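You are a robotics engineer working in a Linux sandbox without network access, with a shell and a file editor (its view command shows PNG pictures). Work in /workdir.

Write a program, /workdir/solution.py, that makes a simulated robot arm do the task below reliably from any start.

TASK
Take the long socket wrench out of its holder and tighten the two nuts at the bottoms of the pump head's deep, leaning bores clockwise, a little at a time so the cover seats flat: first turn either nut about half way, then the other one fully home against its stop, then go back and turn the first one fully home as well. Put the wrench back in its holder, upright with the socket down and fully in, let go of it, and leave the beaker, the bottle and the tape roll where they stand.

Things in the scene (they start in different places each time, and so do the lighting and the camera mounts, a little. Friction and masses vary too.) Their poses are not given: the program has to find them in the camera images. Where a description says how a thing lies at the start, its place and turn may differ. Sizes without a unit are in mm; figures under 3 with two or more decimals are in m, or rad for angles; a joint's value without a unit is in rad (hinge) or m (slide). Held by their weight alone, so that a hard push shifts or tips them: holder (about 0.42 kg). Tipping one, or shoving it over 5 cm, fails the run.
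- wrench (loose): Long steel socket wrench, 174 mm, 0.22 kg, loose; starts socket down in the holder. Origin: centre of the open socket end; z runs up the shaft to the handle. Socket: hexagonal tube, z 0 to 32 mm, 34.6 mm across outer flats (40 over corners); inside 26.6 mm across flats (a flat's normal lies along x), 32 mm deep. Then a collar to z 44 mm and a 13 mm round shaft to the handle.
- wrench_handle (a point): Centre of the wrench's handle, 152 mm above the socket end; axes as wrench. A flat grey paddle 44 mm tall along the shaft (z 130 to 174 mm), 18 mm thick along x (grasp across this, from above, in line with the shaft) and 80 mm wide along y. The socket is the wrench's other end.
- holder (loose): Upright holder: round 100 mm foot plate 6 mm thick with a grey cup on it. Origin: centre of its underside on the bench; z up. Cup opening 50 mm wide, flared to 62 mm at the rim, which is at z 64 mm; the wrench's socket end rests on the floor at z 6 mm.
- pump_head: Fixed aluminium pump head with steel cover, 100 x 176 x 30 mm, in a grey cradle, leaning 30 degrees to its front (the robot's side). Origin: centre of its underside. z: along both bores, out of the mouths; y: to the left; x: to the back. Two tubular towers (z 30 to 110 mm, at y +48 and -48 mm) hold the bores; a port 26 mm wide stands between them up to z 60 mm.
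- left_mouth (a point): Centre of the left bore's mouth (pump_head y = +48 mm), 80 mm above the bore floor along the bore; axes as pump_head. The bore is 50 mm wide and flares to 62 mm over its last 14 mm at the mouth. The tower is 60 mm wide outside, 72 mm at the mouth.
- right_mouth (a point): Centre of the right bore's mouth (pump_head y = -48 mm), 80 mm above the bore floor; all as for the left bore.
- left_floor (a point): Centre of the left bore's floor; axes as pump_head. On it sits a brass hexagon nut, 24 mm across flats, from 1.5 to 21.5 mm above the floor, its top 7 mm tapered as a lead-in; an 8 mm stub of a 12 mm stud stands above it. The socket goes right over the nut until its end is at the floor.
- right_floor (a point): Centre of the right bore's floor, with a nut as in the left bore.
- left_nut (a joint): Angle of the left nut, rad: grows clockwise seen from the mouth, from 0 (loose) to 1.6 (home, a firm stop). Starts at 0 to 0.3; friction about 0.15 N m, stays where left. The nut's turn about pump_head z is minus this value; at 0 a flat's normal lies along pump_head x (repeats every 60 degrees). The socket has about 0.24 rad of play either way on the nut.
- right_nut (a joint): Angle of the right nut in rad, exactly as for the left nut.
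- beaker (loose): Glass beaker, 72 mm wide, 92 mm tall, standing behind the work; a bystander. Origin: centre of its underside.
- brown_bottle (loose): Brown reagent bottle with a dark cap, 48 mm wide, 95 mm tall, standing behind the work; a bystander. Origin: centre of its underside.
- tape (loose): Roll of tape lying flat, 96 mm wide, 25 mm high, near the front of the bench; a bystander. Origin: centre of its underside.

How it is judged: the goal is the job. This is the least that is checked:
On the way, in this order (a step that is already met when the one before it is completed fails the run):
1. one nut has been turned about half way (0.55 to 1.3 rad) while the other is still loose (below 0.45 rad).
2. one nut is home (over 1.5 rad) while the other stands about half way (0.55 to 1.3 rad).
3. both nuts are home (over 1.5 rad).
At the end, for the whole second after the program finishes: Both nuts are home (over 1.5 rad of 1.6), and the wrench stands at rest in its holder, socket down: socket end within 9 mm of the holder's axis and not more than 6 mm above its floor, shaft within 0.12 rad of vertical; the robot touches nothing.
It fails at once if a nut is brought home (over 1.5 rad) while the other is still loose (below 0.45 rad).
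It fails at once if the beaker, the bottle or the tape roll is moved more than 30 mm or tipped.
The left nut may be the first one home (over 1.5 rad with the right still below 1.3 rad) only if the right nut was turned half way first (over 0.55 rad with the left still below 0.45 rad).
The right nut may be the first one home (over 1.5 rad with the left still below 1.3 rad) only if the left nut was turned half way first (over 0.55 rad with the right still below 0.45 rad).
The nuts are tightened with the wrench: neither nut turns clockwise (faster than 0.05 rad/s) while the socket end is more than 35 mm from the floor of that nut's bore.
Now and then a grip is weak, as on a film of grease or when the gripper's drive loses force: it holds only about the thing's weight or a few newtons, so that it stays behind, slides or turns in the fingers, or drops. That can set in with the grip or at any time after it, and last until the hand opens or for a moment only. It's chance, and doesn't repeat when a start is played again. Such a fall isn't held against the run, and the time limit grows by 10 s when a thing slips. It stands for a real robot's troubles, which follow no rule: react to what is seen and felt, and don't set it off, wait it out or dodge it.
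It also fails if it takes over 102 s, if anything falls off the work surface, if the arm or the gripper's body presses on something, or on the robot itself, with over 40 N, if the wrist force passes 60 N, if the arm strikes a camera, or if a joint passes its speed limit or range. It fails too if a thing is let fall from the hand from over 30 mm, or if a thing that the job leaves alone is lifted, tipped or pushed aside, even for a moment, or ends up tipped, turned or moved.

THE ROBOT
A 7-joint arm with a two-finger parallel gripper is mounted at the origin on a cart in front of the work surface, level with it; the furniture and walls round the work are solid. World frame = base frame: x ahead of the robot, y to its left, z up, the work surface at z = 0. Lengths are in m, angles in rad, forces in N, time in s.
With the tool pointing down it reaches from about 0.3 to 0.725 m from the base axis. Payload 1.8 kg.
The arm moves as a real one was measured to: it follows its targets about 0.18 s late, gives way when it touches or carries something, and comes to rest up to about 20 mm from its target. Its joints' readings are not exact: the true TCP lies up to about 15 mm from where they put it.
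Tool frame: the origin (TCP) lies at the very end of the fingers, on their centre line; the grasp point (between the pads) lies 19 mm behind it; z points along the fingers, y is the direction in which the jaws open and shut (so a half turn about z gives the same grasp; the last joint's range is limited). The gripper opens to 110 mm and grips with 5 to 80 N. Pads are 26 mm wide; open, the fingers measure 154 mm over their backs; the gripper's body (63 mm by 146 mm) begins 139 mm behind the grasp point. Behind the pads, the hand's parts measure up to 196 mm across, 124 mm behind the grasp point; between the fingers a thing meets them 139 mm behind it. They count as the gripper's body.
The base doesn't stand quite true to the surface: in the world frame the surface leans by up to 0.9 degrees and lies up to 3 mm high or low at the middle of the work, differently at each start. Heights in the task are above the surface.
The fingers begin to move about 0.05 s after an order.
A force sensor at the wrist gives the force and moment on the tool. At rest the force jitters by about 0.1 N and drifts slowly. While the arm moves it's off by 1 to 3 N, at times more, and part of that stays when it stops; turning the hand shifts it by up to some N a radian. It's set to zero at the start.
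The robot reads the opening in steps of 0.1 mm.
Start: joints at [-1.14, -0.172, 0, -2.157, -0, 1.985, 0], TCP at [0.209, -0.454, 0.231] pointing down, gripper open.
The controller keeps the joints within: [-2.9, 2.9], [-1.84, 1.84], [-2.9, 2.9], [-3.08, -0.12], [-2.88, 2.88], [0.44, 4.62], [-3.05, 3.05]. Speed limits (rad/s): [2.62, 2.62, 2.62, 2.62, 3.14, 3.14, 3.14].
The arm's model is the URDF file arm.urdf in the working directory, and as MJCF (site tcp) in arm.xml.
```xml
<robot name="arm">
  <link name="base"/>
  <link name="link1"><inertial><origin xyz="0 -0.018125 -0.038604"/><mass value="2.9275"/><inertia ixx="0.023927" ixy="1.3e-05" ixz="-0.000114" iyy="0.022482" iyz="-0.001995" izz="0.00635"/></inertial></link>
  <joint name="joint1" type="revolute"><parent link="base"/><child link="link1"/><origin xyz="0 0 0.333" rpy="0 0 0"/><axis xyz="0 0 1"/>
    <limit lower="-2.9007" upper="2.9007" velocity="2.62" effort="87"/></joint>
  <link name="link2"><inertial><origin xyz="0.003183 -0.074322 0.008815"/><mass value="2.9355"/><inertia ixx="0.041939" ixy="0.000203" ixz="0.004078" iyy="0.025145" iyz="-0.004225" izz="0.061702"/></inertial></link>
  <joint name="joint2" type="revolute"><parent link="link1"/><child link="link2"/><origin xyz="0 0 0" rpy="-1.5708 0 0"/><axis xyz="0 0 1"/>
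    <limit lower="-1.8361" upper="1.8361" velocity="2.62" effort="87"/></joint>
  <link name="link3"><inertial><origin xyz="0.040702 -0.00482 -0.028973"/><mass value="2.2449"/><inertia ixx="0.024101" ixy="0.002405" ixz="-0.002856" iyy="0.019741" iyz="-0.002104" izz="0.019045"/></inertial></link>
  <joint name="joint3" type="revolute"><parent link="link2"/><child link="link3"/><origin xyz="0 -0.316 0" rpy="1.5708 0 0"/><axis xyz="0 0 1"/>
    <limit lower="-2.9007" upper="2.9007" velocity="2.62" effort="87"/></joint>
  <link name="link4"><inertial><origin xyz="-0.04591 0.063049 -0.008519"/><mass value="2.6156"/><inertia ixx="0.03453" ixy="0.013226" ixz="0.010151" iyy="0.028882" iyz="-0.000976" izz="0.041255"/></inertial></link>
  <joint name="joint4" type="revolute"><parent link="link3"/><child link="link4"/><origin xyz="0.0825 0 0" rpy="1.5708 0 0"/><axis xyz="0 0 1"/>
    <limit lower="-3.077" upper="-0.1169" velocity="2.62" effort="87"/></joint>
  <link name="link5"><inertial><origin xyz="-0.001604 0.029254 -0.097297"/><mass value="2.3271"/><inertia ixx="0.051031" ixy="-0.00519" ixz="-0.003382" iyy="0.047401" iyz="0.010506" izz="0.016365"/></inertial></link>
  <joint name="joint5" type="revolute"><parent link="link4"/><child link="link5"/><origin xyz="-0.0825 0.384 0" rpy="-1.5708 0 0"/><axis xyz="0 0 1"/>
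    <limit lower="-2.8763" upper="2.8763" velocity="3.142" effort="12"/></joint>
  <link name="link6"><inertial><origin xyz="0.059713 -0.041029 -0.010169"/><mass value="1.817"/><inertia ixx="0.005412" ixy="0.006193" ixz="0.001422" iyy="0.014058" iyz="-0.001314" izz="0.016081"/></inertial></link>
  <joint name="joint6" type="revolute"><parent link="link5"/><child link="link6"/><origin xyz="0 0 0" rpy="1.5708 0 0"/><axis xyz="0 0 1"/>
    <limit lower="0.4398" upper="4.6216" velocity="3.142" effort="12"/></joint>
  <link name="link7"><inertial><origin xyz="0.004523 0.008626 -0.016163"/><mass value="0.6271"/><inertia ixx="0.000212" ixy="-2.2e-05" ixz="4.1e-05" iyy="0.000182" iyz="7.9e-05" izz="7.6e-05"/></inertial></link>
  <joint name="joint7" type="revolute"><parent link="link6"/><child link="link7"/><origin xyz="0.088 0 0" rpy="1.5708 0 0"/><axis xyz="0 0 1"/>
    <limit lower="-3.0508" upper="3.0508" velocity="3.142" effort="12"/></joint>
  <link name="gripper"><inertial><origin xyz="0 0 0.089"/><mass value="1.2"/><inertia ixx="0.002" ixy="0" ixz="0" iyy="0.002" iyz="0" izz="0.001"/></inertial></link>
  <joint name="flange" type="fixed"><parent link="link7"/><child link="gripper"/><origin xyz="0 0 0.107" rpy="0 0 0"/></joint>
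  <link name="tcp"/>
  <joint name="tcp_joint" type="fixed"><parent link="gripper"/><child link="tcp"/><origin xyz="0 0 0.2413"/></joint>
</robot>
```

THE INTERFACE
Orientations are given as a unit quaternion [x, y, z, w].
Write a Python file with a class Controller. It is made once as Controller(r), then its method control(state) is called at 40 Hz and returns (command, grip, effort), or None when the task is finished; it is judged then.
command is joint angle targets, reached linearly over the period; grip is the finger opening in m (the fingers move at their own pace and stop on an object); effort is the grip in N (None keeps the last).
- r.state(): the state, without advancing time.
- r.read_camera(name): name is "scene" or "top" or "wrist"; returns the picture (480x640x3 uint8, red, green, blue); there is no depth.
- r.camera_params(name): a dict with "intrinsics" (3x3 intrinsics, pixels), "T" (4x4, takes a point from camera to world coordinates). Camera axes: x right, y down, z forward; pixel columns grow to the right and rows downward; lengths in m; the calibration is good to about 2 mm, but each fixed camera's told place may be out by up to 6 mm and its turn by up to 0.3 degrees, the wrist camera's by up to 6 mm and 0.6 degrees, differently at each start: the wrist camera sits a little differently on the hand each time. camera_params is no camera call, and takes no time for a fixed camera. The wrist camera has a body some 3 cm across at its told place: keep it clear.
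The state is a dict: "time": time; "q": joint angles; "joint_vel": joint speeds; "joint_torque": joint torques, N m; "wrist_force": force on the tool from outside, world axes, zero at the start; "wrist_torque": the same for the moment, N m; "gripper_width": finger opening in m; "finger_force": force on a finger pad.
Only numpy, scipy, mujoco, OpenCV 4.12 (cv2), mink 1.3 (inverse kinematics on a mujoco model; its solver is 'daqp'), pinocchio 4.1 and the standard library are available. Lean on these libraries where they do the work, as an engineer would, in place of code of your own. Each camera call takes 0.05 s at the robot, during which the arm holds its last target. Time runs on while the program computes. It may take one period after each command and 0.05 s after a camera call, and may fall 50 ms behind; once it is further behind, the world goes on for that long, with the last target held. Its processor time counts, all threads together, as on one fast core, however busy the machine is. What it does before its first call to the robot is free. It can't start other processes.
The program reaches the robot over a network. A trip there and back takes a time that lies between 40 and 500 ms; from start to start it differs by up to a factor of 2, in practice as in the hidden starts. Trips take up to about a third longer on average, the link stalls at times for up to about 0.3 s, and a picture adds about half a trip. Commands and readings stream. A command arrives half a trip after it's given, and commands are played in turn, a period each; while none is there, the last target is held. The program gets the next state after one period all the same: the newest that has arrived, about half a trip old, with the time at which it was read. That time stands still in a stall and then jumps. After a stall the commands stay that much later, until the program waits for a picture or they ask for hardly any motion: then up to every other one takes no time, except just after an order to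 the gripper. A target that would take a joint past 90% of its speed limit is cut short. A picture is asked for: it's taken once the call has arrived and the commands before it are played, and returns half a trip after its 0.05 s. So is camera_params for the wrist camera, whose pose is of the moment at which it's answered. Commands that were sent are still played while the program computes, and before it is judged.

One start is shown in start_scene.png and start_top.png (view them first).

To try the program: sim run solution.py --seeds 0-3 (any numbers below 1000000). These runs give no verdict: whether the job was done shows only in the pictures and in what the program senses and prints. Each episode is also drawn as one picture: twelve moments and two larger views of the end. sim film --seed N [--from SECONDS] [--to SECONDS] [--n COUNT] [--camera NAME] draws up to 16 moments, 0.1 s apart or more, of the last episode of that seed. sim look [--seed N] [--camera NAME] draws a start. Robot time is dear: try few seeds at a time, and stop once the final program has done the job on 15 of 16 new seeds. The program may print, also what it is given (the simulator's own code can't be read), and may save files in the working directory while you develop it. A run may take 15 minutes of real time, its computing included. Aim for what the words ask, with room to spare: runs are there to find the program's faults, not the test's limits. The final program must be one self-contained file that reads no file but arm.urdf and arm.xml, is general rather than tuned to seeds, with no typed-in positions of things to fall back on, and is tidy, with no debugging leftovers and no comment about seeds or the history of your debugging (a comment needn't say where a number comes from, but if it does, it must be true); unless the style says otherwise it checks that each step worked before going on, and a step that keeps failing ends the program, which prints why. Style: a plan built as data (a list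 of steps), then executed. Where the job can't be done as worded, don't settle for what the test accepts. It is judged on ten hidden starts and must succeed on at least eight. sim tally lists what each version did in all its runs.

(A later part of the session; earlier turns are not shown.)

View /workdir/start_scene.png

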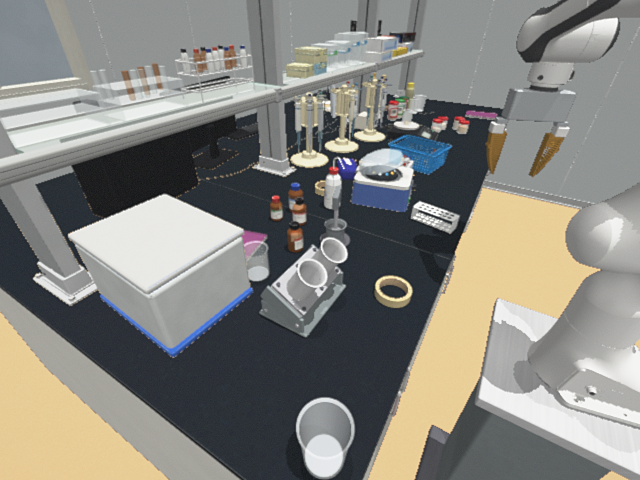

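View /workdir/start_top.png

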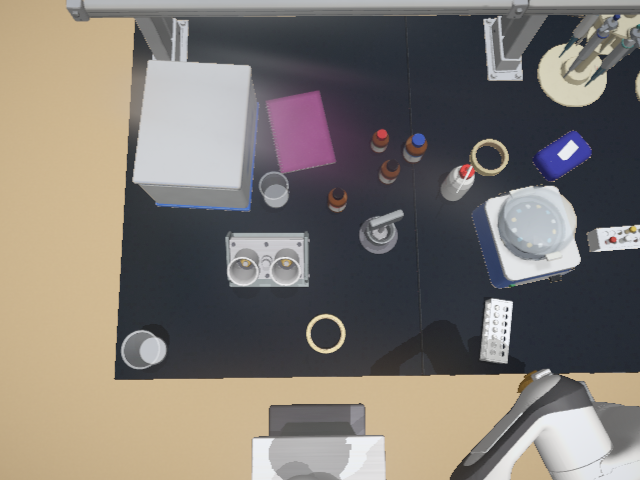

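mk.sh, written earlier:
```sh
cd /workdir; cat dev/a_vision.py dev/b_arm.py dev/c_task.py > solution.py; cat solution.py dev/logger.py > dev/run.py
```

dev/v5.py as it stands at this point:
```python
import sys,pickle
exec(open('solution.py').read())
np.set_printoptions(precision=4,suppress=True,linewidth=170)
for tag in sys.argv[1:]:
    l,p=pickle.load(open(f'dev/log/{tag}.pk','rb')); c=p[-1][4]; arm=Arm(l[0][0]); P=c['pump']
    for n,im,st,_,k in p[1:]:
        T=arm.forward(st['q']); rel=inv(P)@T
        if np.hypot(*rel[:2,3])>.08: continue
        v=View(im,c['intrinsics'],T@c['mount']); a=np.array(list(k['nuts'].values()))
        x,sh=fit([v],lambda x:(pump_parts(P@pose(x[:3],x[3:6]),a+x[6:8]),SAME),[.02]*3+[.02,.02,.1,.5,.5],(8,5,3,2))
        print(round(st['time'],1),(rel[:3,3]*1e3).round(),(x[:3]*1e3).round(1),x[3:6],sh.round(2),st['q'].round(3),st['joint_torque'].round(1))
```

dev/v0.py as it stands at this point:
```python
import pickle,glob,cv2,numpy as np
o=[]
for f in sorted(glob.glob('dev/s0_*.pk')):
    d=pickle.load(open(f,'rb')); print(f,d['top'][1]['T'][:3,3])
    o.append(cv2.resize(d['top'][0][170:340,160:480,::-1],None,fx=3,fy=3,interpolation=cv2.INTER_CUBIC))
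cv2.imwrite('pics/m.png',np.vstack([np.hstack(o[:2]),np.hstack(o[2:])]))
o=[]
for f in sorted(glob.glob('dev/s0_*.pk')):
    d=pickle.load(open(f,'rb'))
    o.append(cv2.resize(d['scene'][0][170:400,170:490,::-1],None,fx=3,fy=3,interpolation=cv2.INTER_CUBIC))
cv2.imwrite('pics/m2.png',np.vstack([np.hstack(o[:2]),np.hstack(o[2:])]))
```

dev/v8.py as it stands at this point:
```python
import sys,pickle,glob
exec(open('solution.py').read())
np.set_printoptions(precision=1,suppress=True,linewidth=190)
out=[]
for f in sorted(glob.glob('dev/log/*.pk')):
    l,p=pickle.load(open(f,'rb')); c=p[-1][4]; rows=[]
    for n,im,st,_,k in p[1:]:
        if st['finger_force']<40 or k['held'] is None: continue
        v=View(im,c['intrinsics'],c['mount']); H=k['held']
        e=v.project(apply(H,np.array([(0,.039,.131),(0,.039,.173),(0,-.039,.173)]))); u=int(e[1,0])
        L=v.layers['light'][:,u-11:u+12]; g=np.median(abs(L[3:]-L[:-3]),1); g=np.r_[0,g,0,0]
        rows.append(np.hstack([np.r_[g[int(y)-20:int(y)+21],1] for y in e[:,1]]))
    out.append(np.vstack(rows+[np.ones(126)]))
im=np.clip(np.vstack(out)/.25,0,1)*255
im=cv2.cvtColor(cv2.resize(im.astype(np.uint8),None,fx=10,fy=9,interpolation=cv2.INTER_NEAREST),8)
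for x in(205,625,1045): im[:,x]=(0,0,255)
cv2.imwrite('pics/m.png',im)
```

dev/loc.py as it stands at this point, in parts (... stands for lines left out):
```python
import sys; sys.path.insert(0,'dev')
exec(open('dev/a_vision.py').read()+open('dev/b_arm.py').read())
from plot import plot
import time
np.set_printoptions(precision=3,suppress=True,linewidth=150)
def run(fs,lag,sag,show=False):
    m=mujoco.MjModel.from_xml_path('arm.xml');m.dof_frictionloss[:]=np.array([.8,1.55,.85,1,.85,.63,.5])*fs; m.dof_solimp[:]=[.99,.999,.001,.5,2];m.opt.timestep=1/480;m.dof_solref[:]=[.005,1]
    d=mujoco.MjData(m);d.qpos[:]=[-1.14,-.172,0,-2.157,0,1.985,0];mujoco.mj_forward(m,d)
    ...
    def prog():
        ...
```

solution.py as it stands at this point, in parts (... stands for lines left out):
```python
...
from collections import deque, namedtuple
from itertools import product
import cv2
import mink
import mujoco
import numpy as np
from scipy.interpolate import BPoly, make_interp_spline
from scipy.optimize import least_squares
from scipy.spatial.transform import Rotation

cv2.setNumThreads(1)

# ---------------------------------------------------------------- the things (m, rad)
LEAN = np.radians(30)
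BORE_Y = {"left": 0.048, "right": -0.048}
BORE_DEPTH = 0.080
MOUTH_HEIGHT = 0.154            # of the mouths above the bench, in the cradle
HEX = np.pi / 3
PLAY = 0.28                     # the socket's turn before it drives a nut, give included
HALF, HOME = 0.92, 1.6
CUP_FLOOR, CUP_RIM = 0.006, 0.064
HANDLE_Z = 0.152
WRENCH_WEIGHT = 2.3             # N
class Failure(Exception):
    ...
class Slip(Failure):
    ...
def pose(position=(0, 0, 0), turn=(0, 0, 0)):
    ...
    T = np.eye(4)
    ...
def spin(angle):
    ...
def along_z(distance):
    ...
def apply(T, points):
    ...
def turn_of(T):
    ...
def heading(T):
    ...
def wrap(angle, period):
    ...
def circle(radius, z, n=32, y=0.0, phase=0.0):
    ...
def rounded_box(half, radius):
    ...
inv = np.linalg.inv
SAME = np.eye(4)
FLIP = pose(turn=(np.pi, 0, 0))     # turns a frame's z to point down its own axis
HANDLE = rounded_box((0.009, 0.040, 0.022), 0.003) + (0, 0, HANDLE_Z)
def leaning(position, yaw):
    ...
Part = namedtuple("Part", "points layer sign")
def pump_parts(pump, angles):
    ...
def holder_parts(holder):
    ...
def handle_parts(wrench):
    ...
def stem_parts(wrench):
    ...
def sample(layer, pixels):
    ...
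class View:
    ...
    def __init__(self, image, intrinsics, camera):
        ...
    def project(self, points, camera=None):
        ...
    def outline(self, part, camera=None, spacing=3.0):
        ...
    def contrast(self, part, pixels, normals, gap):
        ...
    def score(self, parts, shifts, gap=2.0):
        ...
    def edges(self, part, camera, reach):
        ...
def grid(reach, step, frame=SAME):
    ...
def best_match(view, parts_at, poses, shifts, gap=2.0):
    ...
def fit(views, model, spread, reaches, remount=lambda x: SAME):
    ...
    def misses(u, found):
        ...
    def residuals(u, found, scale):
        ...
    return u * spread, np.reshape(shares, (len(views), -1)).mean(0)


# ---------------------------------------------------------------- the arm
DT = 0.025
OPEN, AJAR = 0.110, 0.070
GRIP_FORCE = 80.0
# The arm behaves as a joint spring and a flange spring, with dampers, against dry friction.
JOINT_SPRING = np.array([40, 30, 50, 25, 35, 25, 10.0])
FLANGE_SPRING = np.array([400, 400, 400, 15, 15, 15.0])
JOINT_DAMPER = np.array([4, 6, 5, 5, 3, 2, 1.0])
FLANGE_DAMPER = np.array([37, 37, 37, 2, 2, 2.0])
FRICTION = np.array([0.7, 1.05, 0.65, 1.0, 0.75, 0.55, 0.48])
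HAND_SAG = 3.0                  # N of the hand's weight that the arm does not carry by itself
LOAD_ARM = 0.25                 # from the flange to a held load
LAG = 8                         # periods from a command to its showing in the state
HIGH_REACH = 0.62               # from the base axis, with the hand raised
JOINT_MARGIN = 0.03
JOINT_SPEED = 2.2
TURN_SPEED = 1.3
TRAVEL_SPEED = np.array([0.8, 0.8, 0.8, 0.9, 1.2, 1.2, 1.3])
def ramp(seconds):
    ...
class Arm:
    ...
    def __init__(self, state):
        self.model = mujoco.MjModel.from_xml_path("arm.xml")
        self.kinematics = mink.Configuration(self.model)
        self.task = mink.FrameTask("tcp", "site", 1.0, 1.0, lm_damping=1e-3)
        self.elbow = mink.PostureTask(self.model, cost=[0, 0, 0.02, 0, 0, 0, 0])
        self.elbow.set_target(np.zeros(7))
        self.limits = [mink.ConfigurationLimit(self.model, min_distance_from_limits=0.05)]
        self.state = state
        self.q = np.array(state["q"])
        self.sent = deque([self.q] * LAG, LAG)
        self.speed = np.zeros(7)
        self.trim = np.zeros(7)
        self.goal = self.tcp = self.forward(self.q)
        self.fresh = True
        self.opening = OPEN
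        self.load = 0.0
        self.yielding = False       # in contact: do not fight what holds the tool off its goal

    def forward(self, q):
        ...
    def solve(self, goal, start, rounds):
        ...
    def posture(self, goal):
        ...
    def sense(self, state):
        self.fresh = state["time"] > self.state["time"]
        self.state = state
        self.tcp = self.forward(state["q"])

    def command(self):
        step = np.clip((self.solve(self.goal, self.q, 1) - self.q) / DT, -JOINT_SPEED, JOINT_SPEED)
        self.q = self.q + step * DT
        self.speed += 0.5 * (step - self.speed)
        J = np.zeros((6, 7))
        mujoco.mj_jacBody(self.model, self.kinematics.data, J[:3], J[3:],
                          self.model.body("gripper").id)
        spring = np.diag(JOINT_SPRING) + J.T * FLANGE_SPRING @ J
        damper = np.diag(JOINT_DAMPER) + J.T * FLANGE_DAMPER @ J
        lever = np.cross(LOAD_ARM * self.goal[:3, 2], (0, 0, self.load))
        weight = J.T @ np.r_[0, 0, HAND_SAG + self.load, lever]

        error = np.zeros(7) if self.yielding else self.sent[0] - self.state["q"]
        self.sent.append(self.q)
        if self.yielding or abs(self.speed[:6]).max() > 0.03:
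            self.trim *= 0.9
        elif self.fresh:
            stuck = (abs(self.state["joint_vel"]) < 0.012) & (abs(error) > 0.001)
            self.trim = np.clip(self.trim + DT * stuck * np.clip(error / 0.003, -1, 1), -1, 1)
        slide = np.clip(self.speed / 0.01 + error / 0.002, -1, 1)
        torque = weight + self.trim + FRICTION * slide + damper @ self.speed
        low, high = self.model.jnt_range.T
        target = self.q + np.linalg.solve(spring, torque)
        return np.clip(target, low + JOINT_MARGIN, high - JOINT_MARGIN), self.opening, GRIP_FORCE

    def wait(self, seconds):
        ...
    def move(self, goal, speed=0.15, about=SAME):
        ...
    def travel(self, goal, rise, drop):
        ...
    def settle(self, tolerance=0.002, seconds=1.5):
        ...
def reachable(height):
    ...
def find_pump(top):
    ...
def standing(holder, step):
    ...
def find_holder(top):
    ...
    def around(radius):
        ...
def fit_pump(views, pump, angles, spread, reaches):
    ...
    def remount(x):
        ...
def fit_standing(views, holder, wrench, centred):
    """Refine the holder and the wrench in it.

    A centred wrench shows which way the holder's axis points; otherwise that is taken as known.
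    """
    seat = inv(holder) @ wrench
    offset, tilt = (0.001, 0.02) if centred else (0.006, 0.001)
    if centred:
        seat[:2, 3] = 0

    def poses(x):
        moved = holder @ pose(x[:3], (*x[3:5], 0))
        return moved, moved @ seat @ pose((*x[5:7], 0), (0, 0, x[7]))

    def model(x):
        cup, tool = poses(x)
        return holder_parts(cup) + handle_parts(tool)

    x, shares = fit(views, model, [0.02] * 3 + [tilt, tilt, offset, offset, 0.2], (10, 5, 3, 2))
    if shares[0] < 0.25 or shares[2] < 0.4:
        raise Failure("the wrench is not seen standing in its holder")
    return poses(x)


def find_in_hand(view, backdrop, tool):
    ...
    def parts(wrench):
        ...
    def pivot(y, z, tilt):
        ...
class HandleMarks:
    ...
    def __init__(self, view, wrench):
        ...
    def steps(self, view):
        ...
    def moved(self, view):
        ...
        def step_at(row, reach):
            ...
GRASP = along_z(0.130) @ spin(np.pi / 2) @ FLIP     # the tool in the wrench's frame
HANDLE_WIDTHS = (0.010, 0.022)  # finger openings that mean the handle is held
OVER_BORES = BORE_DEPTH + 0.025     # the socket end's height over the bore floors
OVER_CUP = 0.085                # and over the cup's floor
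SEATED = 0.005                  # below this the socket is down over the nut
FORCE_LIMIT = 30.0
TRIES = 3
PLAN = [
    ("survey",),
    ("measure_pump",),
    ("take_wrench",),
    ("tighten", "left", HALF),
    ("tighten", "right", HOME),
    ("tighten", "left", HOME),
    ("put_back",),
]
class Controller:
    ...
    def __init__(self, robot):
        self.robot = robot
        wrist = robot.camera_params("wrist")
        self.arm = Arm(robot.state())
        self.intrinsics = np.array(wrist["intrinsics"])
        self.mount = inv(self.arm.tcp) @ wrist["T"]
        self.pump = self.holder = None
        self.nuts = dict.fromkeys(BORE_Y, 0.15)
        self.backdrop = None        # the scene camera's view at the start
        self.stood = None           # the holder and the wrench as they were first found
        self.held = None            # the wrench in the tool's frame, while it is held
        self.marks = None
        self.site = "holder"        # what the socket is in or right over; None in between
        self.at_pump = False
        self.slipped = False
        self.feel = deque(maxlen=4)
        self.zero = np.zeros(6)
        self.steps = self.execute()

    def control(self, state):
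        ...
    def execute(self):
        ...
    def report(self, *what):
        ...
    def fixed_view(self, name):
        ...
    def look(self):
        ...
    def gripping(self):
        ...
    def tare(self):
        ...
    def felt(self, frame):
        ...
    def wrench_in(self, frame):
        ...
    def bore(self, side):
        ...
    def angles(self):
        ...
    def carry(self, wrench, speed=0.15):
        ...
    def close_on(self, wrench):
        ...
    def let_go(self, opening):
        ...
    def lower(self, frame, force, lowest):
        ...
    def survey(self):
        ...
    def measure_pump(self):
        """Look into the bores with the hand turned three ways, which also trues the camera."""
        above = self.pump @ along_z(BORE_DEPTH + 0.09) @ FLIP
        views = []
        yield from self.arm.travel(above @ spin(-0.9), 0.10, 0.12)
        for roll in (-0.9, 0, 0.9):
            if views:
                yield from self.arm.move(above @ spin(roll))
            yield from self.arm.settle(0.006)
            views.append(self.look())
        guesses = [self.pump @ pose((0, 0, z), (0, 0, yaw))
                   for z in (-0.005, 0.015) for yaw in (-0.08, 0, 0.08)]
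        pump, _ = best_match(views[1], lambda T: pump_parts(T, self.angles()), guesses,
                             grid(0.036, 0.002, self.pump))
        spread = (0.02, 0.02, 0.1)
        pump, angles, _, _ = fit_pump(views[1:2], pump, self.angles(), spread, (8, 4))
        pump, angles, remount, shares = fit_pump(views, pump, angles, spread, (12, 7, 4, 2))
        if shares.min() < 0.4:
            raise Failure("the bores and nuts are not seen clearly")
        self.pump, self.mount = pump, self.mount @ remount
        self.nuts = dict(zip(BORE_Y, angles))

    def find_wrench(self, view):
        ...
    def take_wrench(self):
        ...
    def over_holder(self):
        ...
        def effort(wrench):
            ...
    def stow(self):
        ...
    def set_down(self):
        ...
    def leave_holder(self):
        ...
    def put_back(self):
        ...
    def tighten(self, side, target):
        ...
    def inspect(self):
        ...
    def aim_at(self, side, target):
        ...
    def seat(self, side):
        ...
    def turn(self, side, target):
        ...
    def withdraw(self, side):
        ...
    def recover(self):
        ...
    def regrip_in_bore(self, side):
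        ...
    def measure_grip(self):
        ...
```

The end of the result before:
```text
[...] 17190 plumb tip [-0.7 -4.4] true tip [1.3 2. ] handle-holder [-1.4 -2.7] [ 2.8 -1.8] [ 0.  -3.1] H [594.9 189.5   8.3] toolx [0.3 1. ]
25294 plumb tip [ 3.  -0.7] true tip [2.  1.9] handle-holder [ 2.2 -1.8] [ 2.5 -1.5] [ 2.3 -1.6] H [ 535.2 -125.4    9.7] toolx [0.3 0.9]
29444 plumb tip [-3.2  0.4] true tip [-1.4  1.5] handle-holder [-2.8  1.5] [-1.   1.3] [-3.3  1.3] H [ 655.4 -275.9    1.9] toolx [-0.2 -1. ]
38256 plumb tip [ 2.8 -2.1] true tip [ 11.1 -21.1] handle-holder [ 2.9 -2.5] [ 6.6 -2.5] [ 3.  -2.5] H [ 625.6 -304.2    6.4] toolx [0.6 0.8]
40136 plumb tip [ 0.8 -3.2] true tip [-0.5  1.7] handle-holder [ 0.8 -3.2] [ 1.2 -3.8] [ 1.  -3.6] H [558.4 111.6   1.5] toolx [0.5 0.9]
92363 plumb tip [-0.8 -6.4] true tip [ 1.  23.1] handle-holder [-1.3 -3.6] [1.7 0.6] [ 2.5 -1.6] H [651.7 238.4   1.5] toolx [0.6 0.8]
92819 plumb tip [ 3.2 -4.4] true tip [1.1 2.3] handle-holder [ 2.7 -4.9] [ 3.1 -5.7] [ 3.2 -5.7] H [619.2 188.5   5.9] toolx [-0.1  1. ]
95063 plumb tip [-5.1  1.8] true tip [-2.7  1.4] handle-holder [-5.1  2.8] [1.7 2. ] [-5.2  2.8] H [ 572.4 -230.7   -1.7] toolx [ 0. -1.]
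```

```bash
cd /workdir; cat > dev/v10.py <<'E'
import sys,pickle,glob
exec(open('solution.py').read())
np.set_printoptions(precision=4,suppress=True,linewidth=190)
rows=[]
for tag in sys.argv[1:]:
    l,p=pickle.load(open(f'dev/log/{tag}.pk','rb')); arm=Arm(l[0][0]); c=p[-1][4]; p=[x for x in p if x[0]=='wrist']
    k=p[5][4]; T=arm.forward(p[5][2]['q']); W=T@k['held']; H=k['holder']; print(k['held'][:3,3],turn_of(H),turn_of(inv(H)@W),(inv(H)@W)[:3,3]); I=[]
    for j in(3,4,5,6,7):
        x=p[j]; A=arm.forward(x[2]['q']); v=View(x[1],c['intrinsics'],A@c['mount']); s=2.4
        im=cv2.resize(v.image[...,::-1],None,fx=s,fy=s,interpolation=cv2.INTER_CUBIC); w=W if j<6 else A@k['held']
        for q in (holder_parts(H) if j<7 else [])+handle_parts(w)+stem_parts(w)[1:]:
            for u in v.project(v.outline(q)[0]@q.points): cv2.circle(im,tuple(((u+.5)*s-.5).round().astype(int)),1,(0,0,255),-1)
        I.append(im[int(150*s):int(440*s),int(235*s):int(400*s)])
    rows.append(np.hstack(I))
cv2.imwrite('pics/m.png',np.vstack(rows))
E
python dev/v10.py 92363 38256
```

View /workdir/pics/m.png

```text
[-0.001  -0.      0.1301] [-0.0197 -0.0368 -0.    ] [ 0.0004 -0.0014 -0.5968] [-0.0003 -0.001   0.006 ]
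[-0.0005 -0.      0.1312] [-0.0212  0.0001  0.    ] [-0.0014 -0.0018 -0.5925] [0.0001 0.0005 0.006 ]
```

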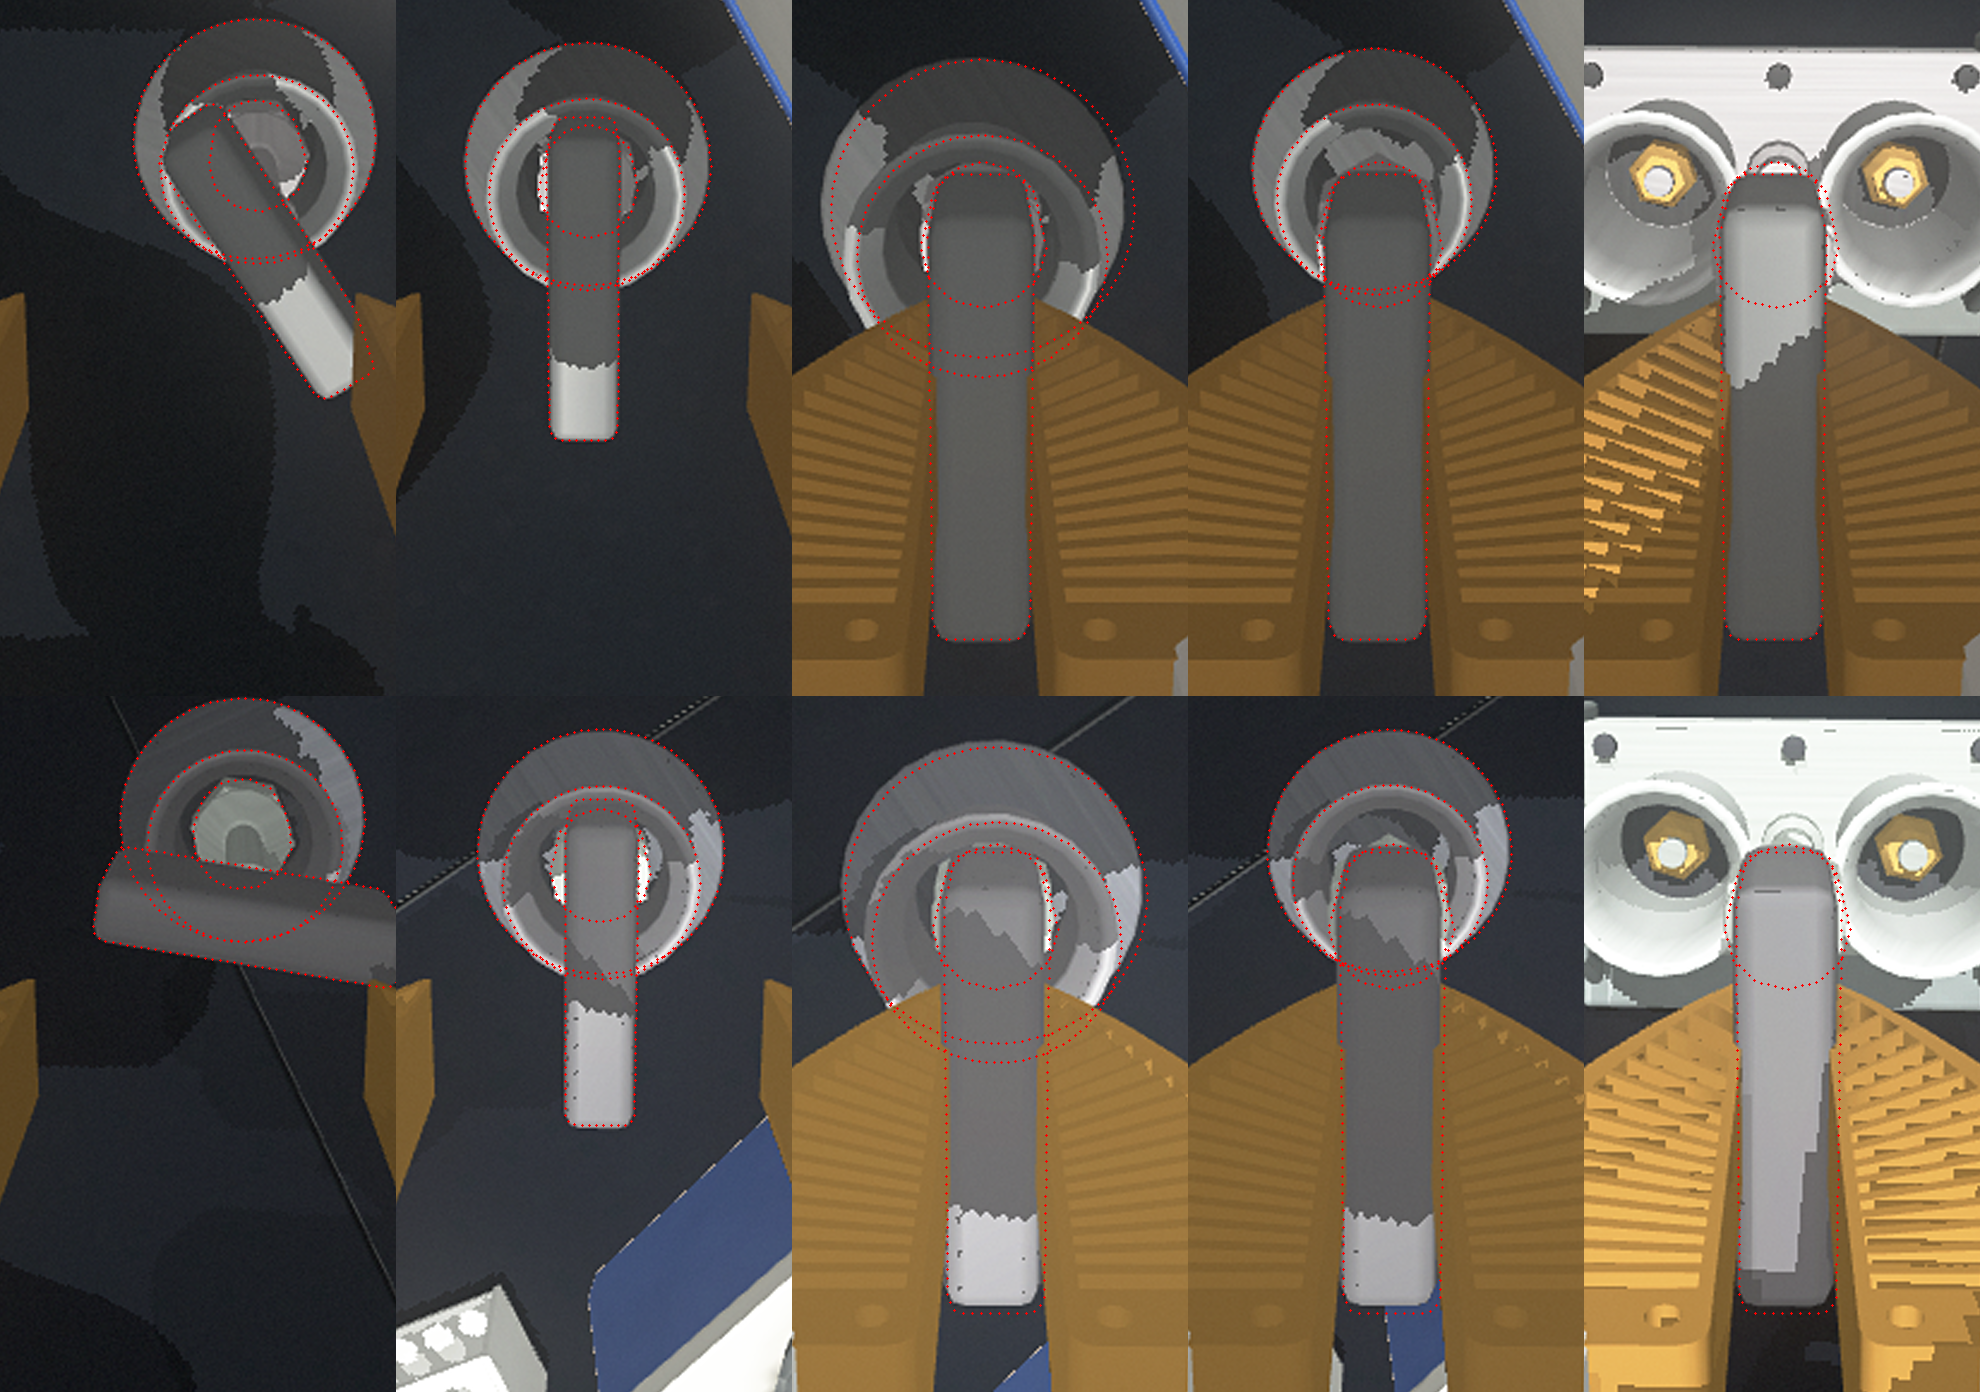

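```bash
cd /workdir; cat > dev/v11.py <<'E'
import sys,pickle,glob
exec(open('solution.py').read())
np.set_printoptions(precision=1,suppress=True,linewidth=190)
for tag in sys.argv[1:]:
    l,p=pickle.load(open(f'dev/log/{tag}.pk','rb')); arm=Arm(l[0][0]); c=p[-1][4]; p=[x for x in p if x[0]=='wrist']; P0=p[3][4]['pump']; print(tag,'mount',(inv(p[0][4]['mount'])@c['mount'])[:3,3]*1e3,turn_of(inv(p[0][4]['mount'])@c['mount'])*1e3); I=[]
    for j,(n,im,st,_,k) in enumerate(p[:-1]):
        A=arm.forward(st['q']); rel=inv(P0)@A
        if np.hypot(*rel[:2,3])>.08: continue
        v=View(im,c['intrinsics'],A@c['mount']); a=np.array(list(p[max(j+1,3)][4]['nuts'].values()))
        P,a,_,sh=fit_pump([v],P0,a,(.02,.02,.05),(10,8,5,3,2)); U=inv(P0)@p[j+1][4]['pump']
        print(round(st['time'],1),rel[:3,3]*1e3,'free',(inv(P0)@P)[:3,3]*1e3,turn_of(inv(P0)@P)*1e3,sh,'used',U[:3,3]*1e3,turn_of(U)*1e3,st['q'].round(1))
    for x in l[::8]:
        if x[4] is not None and 19.5<x[0]['time']<23.5: print(round(x[0]['time'],1),(inv(P0)@x[3]@x[4])[:3,3]*1e3,(inv(P0)@x[2]@x[4])[:3,3]*1e3,turn_of(inv(x[2])@x[3])*1e3,x[0]['wrist_force']@P0[:3,:3])
E
python dev/v11.py 92363
```

```text
92363 mount [-2.8 -1.7  0.4] [3.2 2.  0.5]
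3.6 [ -3.7  14.1 160.9] free [0.3 0.2 1.2] [ 2.8  4.3 -4.2] [1.  0.6 0.6 0.9] used [-4.3 17.5 -7.3] [ 21.    5.6 -42. ] [-0.5 -0.4  0.  -2.6  0.6  2.5 -2.1]
5.0 [ -2.9  13.9 162.6] free [-0.1  0.4 -0.1] [1.6 0.8 1.9] [0.9 0.8 0.8 0.8] used [-4.3 17.5 -7.3] [ 21.    5.6 -42. ] [-0.5 -0.5  0.  -2.6  0.6  2.4 -1.2]
6.3 [ -2.9  13.9 162.6] free [-0.1 -0.2 -0.3] [-0.7  0.1  1.5] [0.6 0.9 1.  0.4] used [0. 0. 0.] [-0.  0.  0.] [-0.5 -0.5  0.  -2.6  0.6  2.4 -0.3]
17.9 [  1.8  -0.8 236. ] free [-3.1 -2.  -0. ] [ 0.5  3.6 -6.9] [1.  0.8 1.  0.9] used [-3.1 -1.9 -0.1] [ 0.8  3.2 -6.8] [-0.6 -0.6 -0.  -2.5  0.5  2.3 -1.2]
19.3 [ -0.8  46.2 226.2] free [-1.2 -1.6  0.7] [ 1.4  9.7 -3.6] [0.4 0.6 0.6 1. ] used [-0.8 -1.6  0.8] [ 0.8  3.9 -4.5] [-0.5 -0.7 -0.  -2.6  0.5  2.3 -1.4]
26.0 [  3.5  45.  238.9] free [-0.9 -2.2  1.2] [-0.2  3.7 -4.1] [0.5 0.5 1.  0.9] used [-0.8 -1.6  0.8] [ 0.8  3.9 -4.5] [-0.5 -0.7 -0.  -2.6  0.5  2.3 -0.6]
27.5 [  1.8  -1.1 237.3] free [-3.  -2.3 -0. ] [ 0.5  3.2 -7.4] [0.9 0.8 0.9 0.9] used [-3.  -2.2  0. ] [ 0.6  3.7 -7.3] [-0.6 -0.6 -0.  -2.5  0.5  2.3 -1.2]
29.0 [ -1.  -49.1 226.8] free [-5.4 -1.6 -0.5] [ 2.1  7.6 -8.5] [0.8 1.  0.4 0.8] used [-5.2 -1.6 -0.5] [ 1.1  4.3 -7.8] [-0.7 -0.4 -0.  -2.4  0.5  2.3 -1.6]
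37.6 [ -2.1 -51.8 237.8] free [-4.8 -1.6  3.2] [ 13.7  18.7 -34.8] [0.5 0.  0.5 0.5] used [-5.2 -1.6 -0.5] [ 1.1  4.3 -7.8] [-0.7 -0.5 -0.  -2.4  0.5  2.2 -0.1]
39.4 [ -2.   -2.6 235.8] free [-3.1 -1.3 -0.1] [ 1.6  4.3 -6.5] [1.  0.8 0.9 0.8] used [-3.1 -1.3 -0.1] [ 1.7  4.1 -6.6] [-0.6 -0.6 -0.  -2.5  0.5  2.3 -1.2]
40.9 [ -0.5  45.8 226.4] free [ 0.1 -2.   1.3] [-2.1  1.6 -3.2] [0.6 0.5 0.9 0.9] used [ 0.  -1.8  1.4] [ 1.   3.6 -3.7] [-0.5 -0.7 -0.  -2.6  0.5  2.3 -0.7]
48.1 [  3.5  44.1 239.5] free [-1.  -3.   1.3] [-3.2  3.1 -8.1] [0.6 0.6 1.  0.5] used [ 0.  -1.8  1.4] [ 1.   3.6 -3.7] [-0.6 -0.7 -0.  -2.6  0.5  2.3  0.1]
49.8 [  2.4  -2.9 237. ] free [-3.2 -0.9 -0.1] [  0.6   3.9 -10.8] [0.9 0.9 1.  0.8] used [-3.2 -0.9  0. ] [  0.9   4.2 -11.1] [-0.6 -0.6 -0.  -2.5  0.5  2.3 -1.2]
19.6 [-2.  45.8 96.2] [-0.2 46.3 95.8] [-1.2  1.3  2.7] [-1.1  0.1 -1.8]
19.8 [ 0.6 45.4 96.8] [-0.2 46.3 89.8] [-2.2  1.1 -3.5] [-0.5  0.2 -1.6]
20.0 [ 1.3 44.1 93.2] [-0.3 46.4 77.8] [-5.5  1.5 -3.3] [-0.3 -0.3 -0.4]
20.2 [ 0.9 44.8 78.9] [-0.3 46.4 65.8] [-5.6  1.7 -0. ] [-0.2  0.1 -1.6]
20.4 [ 1.  46.  65.1] [-0.3 46.4 53.8] [-2.9  2.4  3.3] [ 0.3  0.8 -1.2]
20.6 [ 3.6 45.1 56.3] [-0.4 46.4 41.8] [-6.9  5.5  3.4] [-0.2  0.2 -1.7]
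20.8 [ 3.2 46.6 42.9] [-0.4 46.4 30.1] [-4.5  5.9  4. ] [-0.5  0.5 -1.6]
21.0 [ 3.4 47.1 30.3] [-0.5 46.4 20.6] [-3.   5.8  4.1] [ 0.1  0.7 -2.3]
21.2 [ 3.7 47.1 20.5] [-0.5 46.4 13.3] [-2.1  5.6  4.2] [-0.4  0.5 -1.6]
21.4 [ 5.6 45.6 19.5] [ 0.8 45.6 10.5] [ -6.7   8.8 129.4] [-1.4  1.2  5.6]
21.6 [ 7.4 45.  19.3] [ 2.7 48.6  8. ] [ -9.2   9.9 -55.9] [-1.   1.9  3.6]
21.8 [ 8.2 47.6 16. ] [-1.6 52.6  4.7] [  -6.5   10.  -218.3] [ 0.6  0.7 -1.3]
22.0 [ 8.  50.5 10.4] [-9.  48.6  0.7] [-14.2  13.9  83.4] [ 2.1  0.5 -1.5]
22.2 [ 6.4 49.4  7.3] [-6.2 39.4 -3.3] [-16.7  19.6 218.3] [ 2.4  2.2 -1.2]
22.4 [ 7.3 48.2  0.1] [-1.5 44.2 -7.3] [  -4.    23.5 -119.8] [1.5 4.9 0.4]
22.6 [ 8.9 48.9 -1.9] [-0.7 46.1 -7.6] [  3.5  19.6 -49.8] [-1.   2.3  9.9]
22.8 [ 8.2 49.  -1.5] [10.  48.7 -3.7] [   2.2   15.1 -108. ] [ 0.9  1.2 -1. ]
23.0 [11.6 50.2 -0.5] [10.  48.7 -3.7] [   1.2    7.3 -177.9] [-1.2  1.5 -2. ]
23.2 [10.5 49.6 -0.5] [10.  48.7 -3.7] [   0.3    3.4 -161.9] [-2.  -0.7 -2.6]
23.4 [10.2 48.5 -0.5] [10.  48.7 -3.7] [  -0.7    3.8 -156.2] [-1.7 -2.4 -1.9]
```

```bash
cd /workdir; cat > dev/v12.py <<'E'
import sys,pickle,glob
exec(open('solution.py').read())
np.set_printoptions(precision=1,suppress=True,linewidth=190)
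ALL=[]
for f in sorted(glob.glob('dev/log/*.pk')):
    l,p=pickle.load(open(f,'rb')); arm=Arm(l[0][0]); c=p[-1][4]; p=[x for x in p if x[0]=='wrist']; P0=p[3][4]['pump']; H0=p[5][4]['holder']; M0=p[0][4]['mount']; obs=[]
    for j,(n,im,st,_,k) in enumerate(p[:-1]):
        A=arm.forward(st['q']); rel=inv(P0)@A; v=View(im,c['intrinsics'],A@c['mount'])
        if np.hypot(*rel[:2,3])<.08:
            a=np.array(list(p[max(j+1,3)][4]['nuts'].values()))
            P,a,_,sh=fit_pump([v],P0,a,(.02,.02,.05),(10,8,5,3,2))
            if sh.min()>.35: obs.append((0,st['q'],inv(v.camera)@P))
        elif j in(3,4,6):
            x,sh=fit([v],lambda x:holder_parts(H0@pose(x)),[.02]*3,(8,5,3,2))
            if j<6: obs.append((1,st['q'],inv(v.camera)@H0@pose(x)))
    ALL.append((f,obs,P0,H0,M0))
    def res(x,sq):
        r=[x[:7]/sq,x[7:10]/.0035,x[10:13]/.005]
        for kind,q,Z in obs:
            O=(P0@pose(x[13:16],x[16:19]),H0@pose(x[19:22],x[22:25]))[kind]; E=inv(O)@arm.forward(q+x[:7])@M0@pose(x[7:10],x[10:13])@Z
            r.append(E[:3,3]/[.0006,.0006,.001] if kind==0 else E[:3,3]/[.002,.002,.004]); r.append(turn_of(E)/([.004,.004,.003] if kind==0 else [.008,.008,1e3]))
        Hh=H0@pose(x[19:22],x[22:25]); Pp=P0@pose(x[13:16],x[16:19])
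        r.append([Hh[0,2]/.009,Hh[1,2]/.009,Hh[2,3]/.004,Pp[2,1]/.008,(Pp[2,0]-.5)/.008,x[24]])
        return np.concatenate(r)
    s0=least_squares(res,np.zeros(25),args=(1e-5,),x_scale=.01);s=least_squares(res,np.zeros(25),args=(.03,),x_scale=.01)
    print(f[-8:-3],len(obs),round(s0.cost),round(s.cost),'dq',s.x[:7]*1e3,'mount',s.x[7:13]*1e3,'mouth z',round((P0@pose(s.x[13:16],s.x[16:19])@along_z(.08))[2,3],4),np.sqrt(np.diag(inv(s.jac.T@s.jac)))[:7]*1e3)
pickle.dump(ALL,open('dev/bundle.pk','wb'))
E
OMP_NUM_THREADS=1 python dev/v12.py
```

```text
02664 12 68 16 dq [ -0.   -9.5  -3.2 -16.3  21.2  -8.8 -13.3] mount [-3.3  4.2  0.6  0.1 -0.8 -0.1] mouth z 0.1577 [30.   8.6  7.4  8.4  5.5  4.9 11.4]
06088 11 82 28 dq [  0.    1.7   1.7  -5.4  26.3 -18.8 -11.2] mount [-1.6  0.5  0.2  3.   3.9  0.9] mouth z 0.1539 [30.   9.7  7.6  8.4  6.9  6.2 13.8]
08171 12 91 30 dq [  0.  -18.7 -19.1 -13.7  12.  -22.3  -3.3] mount [-1.  -4.7  2.8  0.5 -0.8 -0.1] mouth z 0.1545 [30.   9.6  9.2 10.3  7.   5.6 11.5]
08524 12 50 7 dq [-0.   1.   3.3 -9.9 24.2 -4.8 -5.1] mount [ 0.8 -0.9  0.6  3.8 -3.7 -1.2] mouth z 0.1578 [30.   9.6  6.6  8.9  5.   5.6 11.9]
14195 12 49 13 dq [-0.  -1.   2.3 -9.3 23.3 -7.7 -1.2] mount [-3.7  0.2  1.2 -2.3 -1.8  0.1] mouth z 0.157 [30.   9.4  7.5  9.9  4.8  6.  10.6]
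17190 12 93 17 dq [ 0.   4.9  2.8 -8.9 25.8 -9.7 -1.5] mount [-0.6  0.2  1.2  6.8  0.1  0.1] mouth z 0.1544 [30.   9.   9.3  8.2  7.2  4.3 11. ]
25294 10 67 18 dq [  0.   -6.1   7.4 -11.7  28.5  -9.4   0.8] mount [-3.7 -0.4  2.7  5.1  2.   1.1] mouth z 0.1641 [30.  10.2 13.1  9.6  8.2  4.9 13.2]
29444 12 48 10 dq [ -0.   -7.3   3.6 -10.7  23.2  -8.   -2.4] mount [ 1.4 -2.2  0.1  3.3  5.   0.9] mouth z 0.1601 [30.   9.1  6.2  8.8  5.2  5.3 12.2]
38256 13 58 18 dq [-0.   1.6  0.9 -6.7 22.7 -5.5 -7.4] mount [-4.2 -0.3  0.8 -2.9 -4.6 -0.6] mouth z 0.1621 [30.   9.   7.   9.3  5.1  5.3 12.1]
40136 11 79 22 dq [ -0.   -7.8  14.4  -4.7  30.7 -17.7  -0.6] mount [-1.2  1.2  1.3  3.5  0.8  0.4] mouth z 0.1623 [30.  12.1 11.4 12.6  6.   6.2 13.7]
92363 14 78 14 dq [ 0.   9.2  4.7 -1.7 27.  -7.2  2.2] mount [-2.9 -2.1 -1.   0.5  3.   1.3] mouth z 0.1592 [30.   8.5  5.8  8.3  5.   5.2 11.7]
92819 11 81 17 dq [  0.    2.1   5.9 -11.3  27.3 -13.    0.6] mount [-1.2  1.9  1.1  2.7  3.4  1. ] mouth z 0.1574 [30.   9.3  9.6  8.1  6.8  4.3 12.8]
95063 11 50 20 dq [ -0.    5.3   4.6 -13.7  26.5   1.6  -0.8] mount [-3.1 -4.  -0.5  3.1 -6.2 -1. ] mouth z 0.1462 [30.  11.2  7.8 11.8  6.   7.1 13.6]
```

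```bash
cd /workdir; cat > dev/v13.py <<'E'
import sys,pickle,glob
exec(open('solution.py').read())
from scipy.sparse import lil_matrix
np.set_printoptions(precision=1,suppress=True,linewidth=190)
ALL=pickle.load(open('dev/bundle.pk','rb')); q0=np.array([0,0,0,-2,0,2,0.]); arm=Arm(dict(q=q0))
def one(g,x,D):
    f,obs,P0,H0,M0=D; r=[x[:3]/.0035,x[3:6]/.005]; Pp=P0@pose(x[6:9],x[9:12]);Hh=H0@pose(x[12:15],x[15:18]);M=M0@pose(x[:3],x[3:6])
    for kind,q,Z in obs:
        E=inv((Pp,Hh)[kind])@arm.forward(q+g[:7]+g[7:14]*(q-q0))@M@Z
        r.append(E[:3,3]/[.0006,.0006,.001] if kind==0 else E[:3,3]/[.002,.002,.004]); r.append(turn_of(E)/([.004,.004,.003] if kind==0 else [.008,.008,1e3]))
    r.append([Hh[0,2]/.009,Hh[1,2]/.009,Hh[2,3]/.004,Pp[2,1]/.008,(Pp[2,0]-.5)/.008,x[17]]); return np.concatenate(r)
n=len(ALL)
for pri in([1e-5]*14,[1e-5]+[.03]*6+[1e-5]*7,[1e-5]+[.03]*6+[.01]*7):
    pri=np.array(pri); F=lambda z:np.concatenate([z[:14]/pri]+[one(z[:14],z[14+18*i:32+18*i],D) for i,D in enumerate(ALL)])
    z=np.zeros(14+18*n); S=lil_matrix((len(F(z)),len(z)));S[:,:14]=1;a=14
    for i,D in enumerate(ALL): m=len(one(z[:14],z[:18],D));S[a:a+m,14+18*i:32+18*i]=1;a+=m
    from scipy.optimize._numdiff import approx_derivative
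    for it in range(4):
        J=approx_derivative(F,z,method='2-point',abs_step=1e-7,sparsity=S).toarray(); z-=np.linalg.lstsq(J,F(z),rcond=None)[0]
    print(round((F(z)**2).sum()/2),z[:14]*1e3,np.sqrt(np.diag(inv(J.T@J)))[:7]*1e3, 'mouth',np.array([(D[2]@pose(z[20+18*i:23+18*i],z[23+18*i:26+18*i])@along_z(.08))[2,3] for i,D in enumerate(ALL)])*1e3)
    print('   holder tilt',np.array([(D[3]@pose(turn=z[29+18*i:32+18*i]))[:2,2] for i,D in enumerate(ALL)]).T*1e3)
E
OMP_NUM_THREADS=1 python dev/v13.py
```

```text
894 [-0.  0. -0. -0.  0. -0.  0. -0. -0. -0.  0.  0. -0.  0.] [0. 0. 0. 0. 0. 0. 0.] mouth [167.  159.2 161.6 168.7 167.1 165.  172.9 167.7 170.5 163.4 162.6 170.3 160. ]
   holder tilt [[ -5.8 -20.8   6.9  -7.    4.5 -15.9   5.3   3.7   2.8  -7.5 -26.6 -16.4  -6.3]
 [  4.8   2.1  -1.4  13.6  19.7  -0.1  10.8  13.4  14.4   6.6  11.   12.9  21.8]]
247 [  0.   -2.8   4.1 -11.   25.4 -10.3  -1.1  -0.   -0.   -0.    0.    0.   -0.    0. ] [0.  2.7 1.9 2.5 1.5 1.3 3.3] mouth [157.9 154.2 153.2 157.1 156.2 155.7 163.  157.9 160.  158.2 157.8 159.9 148.4]
   holder tilt [[  2.2  -4.7  23.4  -2.9   4.7  -1.1  11.3   8.3   4.7   8.3  -6.4  -2.4  -0.7]
 [-12.5  -5.1  -9.4  -5.2  -1.1  -9.6  -5.5  -7.   -7.7  -2.9   3.3   1.5   3. ]]
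228 [ 0.   2.4  4.4 -6.1 25.9 -7.6 -0.6 -4.1 -3.5 -0.3 -0.4  3.8 -3.4  2.7] [0.  3.8 1.9 3.4 1.6 2.4 3.3] mouth [157.7 154.4 152.9 157.4 156.  155.6 162.7 157.9 159.9 158.  157.9 160.  148.5]
   holder tilt [[ -1.1  -6.1  21.4  -5.1   2.5  -3.    9.8   5.4   1.8   7.   -8.6  -4.6  -2.5]
 [-12.   -5.8 -10.6  -4.7  -0.3 -10.5  -5.3  -6.3  -6.7  -3.5   1.8   0.4   3.4]]
```

```bash
cd /workdir; python - <<'E'
exec(open('solution.py').read())
import pickle,glob
np.set_printoptions(precision=4,suppress=True)
l,p=pickle.load(open(sorted(glob.glob('dev/e1_*'))[0],'rb')); arm=Arm(l[0][0])
for x in p[2:9:2]: M=inv(arm.forward(x[3]['q']))@x[2]['T']; print(M[:3,3],turn_of(M))
s=open('dev/b_arm.py').read()
s=s.replace("# The arm behaves as","# True joint angles less their readings, fitted to wrist pictures of the work from many poses.\nJOINT_OFFSET = np.array([0, -0.003, 0.004, -0.011, 0.025, -0.010, 0])\n# The arm behaves as")
s=s.replace('self.q = np.array(state["q"])','self.q = state["q"] + JOINT_OFFSET').replace('self.forward(state["q"])','self.forward(state["q"] + JOINT_OFFSET)').replace('self.sent[0] - self.state["q"]','self.sent[0] - JOINT_OFFSET - self.state["q"]')
s=s.replace('''        target = self.q + np.linalg.solve(spring, torque)
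        return np.clip(target, low + JOINT_MARGIN, high - JOINT_MARGIN), self.opening, GRIP_FORCE''','''        target = np.clip(self.q + np.linalg.solve(spring, torque),
                         low + JOINT_MARGIN, high - JOINT_MARGIN)
        return target - JOINT_OFFSET, self.opening, GRIP_FORCE''')
open('dev/b_arm.py','w').write(s)
s=open('dev/c_task.py').read()
s=s.replace('inv(self.arm.tcp) @ wrist["T"]','inv(self.arm.forward(self.arm.state["q"])) @ wrist["T"]').replace("for z in (-0.005, 0.015)","for z in (-0.01, 0.01)").replace("offset, tilt = (0.001, 0.02)","offset, tilt = (0.001, 0.01)")
open('dev/c_task.py','w').write(s)
E
sed -i 's/^MOUTH_HEIGHT = 0.154/MOUTH_HEIGHT = 0.157/' dev/a_vision.py; mkdir -p dev/old; mv dev/log/* dev/old/
cat > dev/inject.py <<'E'

# Development only: loosen the grip at a chosen moment to exercise the recovery code.
_L = Controller
class Controller(_L):
    def control(s, st):
        c = _L.control(s, st)
        if c is None: return c
        cond, width, dur = CASES[s._tag]
        t = st['time']
        if not hasattr(s, '_t0') and s.held is not None and eval(cond, globals(), dict(s=s, t=t, z=s.wrench_in(s.pump)[2, 3], y=s.wrench_in(s.pump)[1, 3], h=s.wrench_in(s.holder)[2, 3], n=s.angles())):
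            s._t0 = t; s._k = 0; print('INJECT', round(t, 1))
        if hasattr(s, '_t0'):
            s._k += 1
            if c[1] > 0.02: s._k = 1e9
            if s._k * DT <= dur: return c[0], width, c[2]
        return c
E
cat > dev/inj.sh <<'E'
cd /workdir; sh dev/mk.sh; (cat dev/run.py; echo "CASES = $2"; cat dev/inject.py) > dev/inj.py; sim run dev/inj.py --seeds $1
E
sh dev/inj.sh 14-17 "{'92363':('h>0',.0183,99),'02031':('z<.003 and n[0]>.8',.0183,99),'02995':('z<.06 and s.site==\"left\"',.0183,99),'18307':('s.site is None and h>.17',.01795,99)}"
```

```text
[ 0.0797  0.0037 -0.2206] [-0.1896 -0.19    1.5611]
[ 0.0797  0.0037 -0.2206] [-0.1896 -0.1901  1.5611]
[ 0.0797  0.0037 -0.2206] [-0.1895 -0.19    1.5611]
[ 0.0797  0.0037 -0.2206] [-0.1895 -0.19    1.5611]
seed 14: ran (31.86 s, 0.75 s of it while the program computed)
  peaks (forces smoothed over 0.04 s; joint_speed as a share of its limit): {'wrist_N': 1.52, 'joint_speed': 0.55}
  printed:
    tag 92363
    INJECT 12.7
        14.4 take_wrench
        24.4 lower -0.014147433311323399 [  5.9  -2.1 -14.1] [-0.2  0.1  0.2] [0.189 0.235]
     24.4 s: tighten left 0.92 failed: the wrench gives way in the fingers
        24.4 lower -0.014147433311323399 [  5.9  -2.1 -14.1] [-0.2  0.1  0.2] [0.189 0.235]
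     27.6 s: tighten left 0.92 failed: the fingers did not close on the handle
     30.5 s: tighten left 0.92 failed: the fingers did not close on the handle
     30.5 s: stopping: tighten keeps failing
seed 15: ran (34.58 s, 1.38 s of it while the program computed)
  peaks (forces smoothed over 0.04 s; joint_speed as a share of its limit): {'wrist_N': 11.13, 'joint_speed': 0.61}
  printed:
    tag 02031
        14.9 take_wrench
        21.7 lower 0.022186304166358722 [ 4.8  2.2 22.2] [-1.1 -0.1  7.2] [0.158 0.289]
        22.8 seat True [8.2 0.5 1. ] [-1.   0.2  5.7] [0.158 0.289]
    INJECT 24.0
     26.6 s: tighten left 0.92 failed: the handle has moved between the fingers
     30.4 s: tighten left 0.92 failed: the wrench is not seen in the hand
     32.7 s: tighten left 0.92 failed: the wrench is not seen in the hand
     32.7 s: stopping: tighten keeps failing
seed 16: ran (96.87 s, 2.08 s of it while the program computed)
  peaks (forces smoothed over 0.04 s; joint_speed as a share of its limit): {'wrist_N': 11.59, 'joint_speed': 0.61}
  printed:
    tag 02995
     11.4 s: take_wrench failed: the wrench is not seen standing in its holder
        19.0 take_wrench
    INJECT 25.8
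        28.1 lower -0.014051112008346162 [  7.2   5.6 -14.1] [0.9 0.4 2.7] [0.052 0.22 ]
     28.1 s: tighten left 0.92 failed: the wrench gives way in the fingers
        28.1 lower -0.014051112008346162 [  7.2   5.6 -14.1] [0.9 0.4 2.7] [0.052 0.22 ]
        32.0 regrip_in_bore
        36.4 measure_grip [ 18.8   0.  125.9] [ 0.     0.239 -0.   ]
        41.3 lower -0.0013119391957729376 [1.  4.8 4.7] [-0.3  0.6  3.7] [0.052 0.22 ]
        42.9 recover
        49.1 take_wrench
        58.2 lower 0.0004969311676708277 [1.2 2.2 0.5] [-2.  -0.6  7.6] [0.014 0.208]
        58.2 seat True [1.2 2.2 0.5] [-2.  -0.6  7.6] [0.014 0.208]
     63.8 s: the left nut stands at 0.90 rad
        68.2 lower -0.00011050337865511906 [ 2.   1.9 -0.1] [-1.3 -0.4  8.3] [0.901 0.198]
        68.2 seat True [ 2.   1.9 -0.1] [-1.3 -0.4  8.3] [0.901 0.198]
     75.3 s: the right nut stands at 1.60 rad
        79.8 lower 0.00022496112915884603 [1.1 1.3 0.2] [-0.9 -0.9  7.2] [0.903 1.597]
        79.8 seat True [1.1 1.3 0.2] [-0.9 -0.9  7.2] [0.903 1.597]
     86.4 s: the left nut stands at 1.60 rad
        92.7 lower 5.4002419079157704e-05 [ 1.7 -0.7  6.1] [-0.5  0.4  3.6] [1.6   1.597]
     95.3 s: done: both nuts are home and the wrench is back in its holder
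seed 17: ran (34.03 s, 0.68 s of it while the program computed)
  peaks (forces smoothed over 0.04 s; joint_speed as a share of its limit): {'wrist_N': 3.79, 'joint_speed': 0.62}
  printed:
    tag 18307
        16.1 take_wrench
    INJECT 16.9
        26.2 lower -0.0143644071230567 [  8.2  -2.8 -14.4] [ 0.1  0.1 -0.2] [0.139 0.206]
     26.2 s: tighten left 0.92 failed: the wrench gives way in the fingers
        26.2 lower -0.0143644071230567 [  8.2  -2.8 -14.4] [ 0.1  0.1 -0.2] [0.139 0.206]
     29.5 s: tighten left 0.92 failed: the fingers did not close on the handle
     32.6 s: tighten left 0.92 failed: the fingers did not close on the handle
     32.6 s: stopping: tighten keeps failing
seed 14 drawn, picture: /workdir/pics/film_46_14.png
seed 15 drawn, picture: /workdir/pics/film_46_15.png
seed 16 drawn, picture: /workdir/pics/film_46_16.png
seed 17 drawn, picture: /workdir/pics/film_46_17.png
4 run
```

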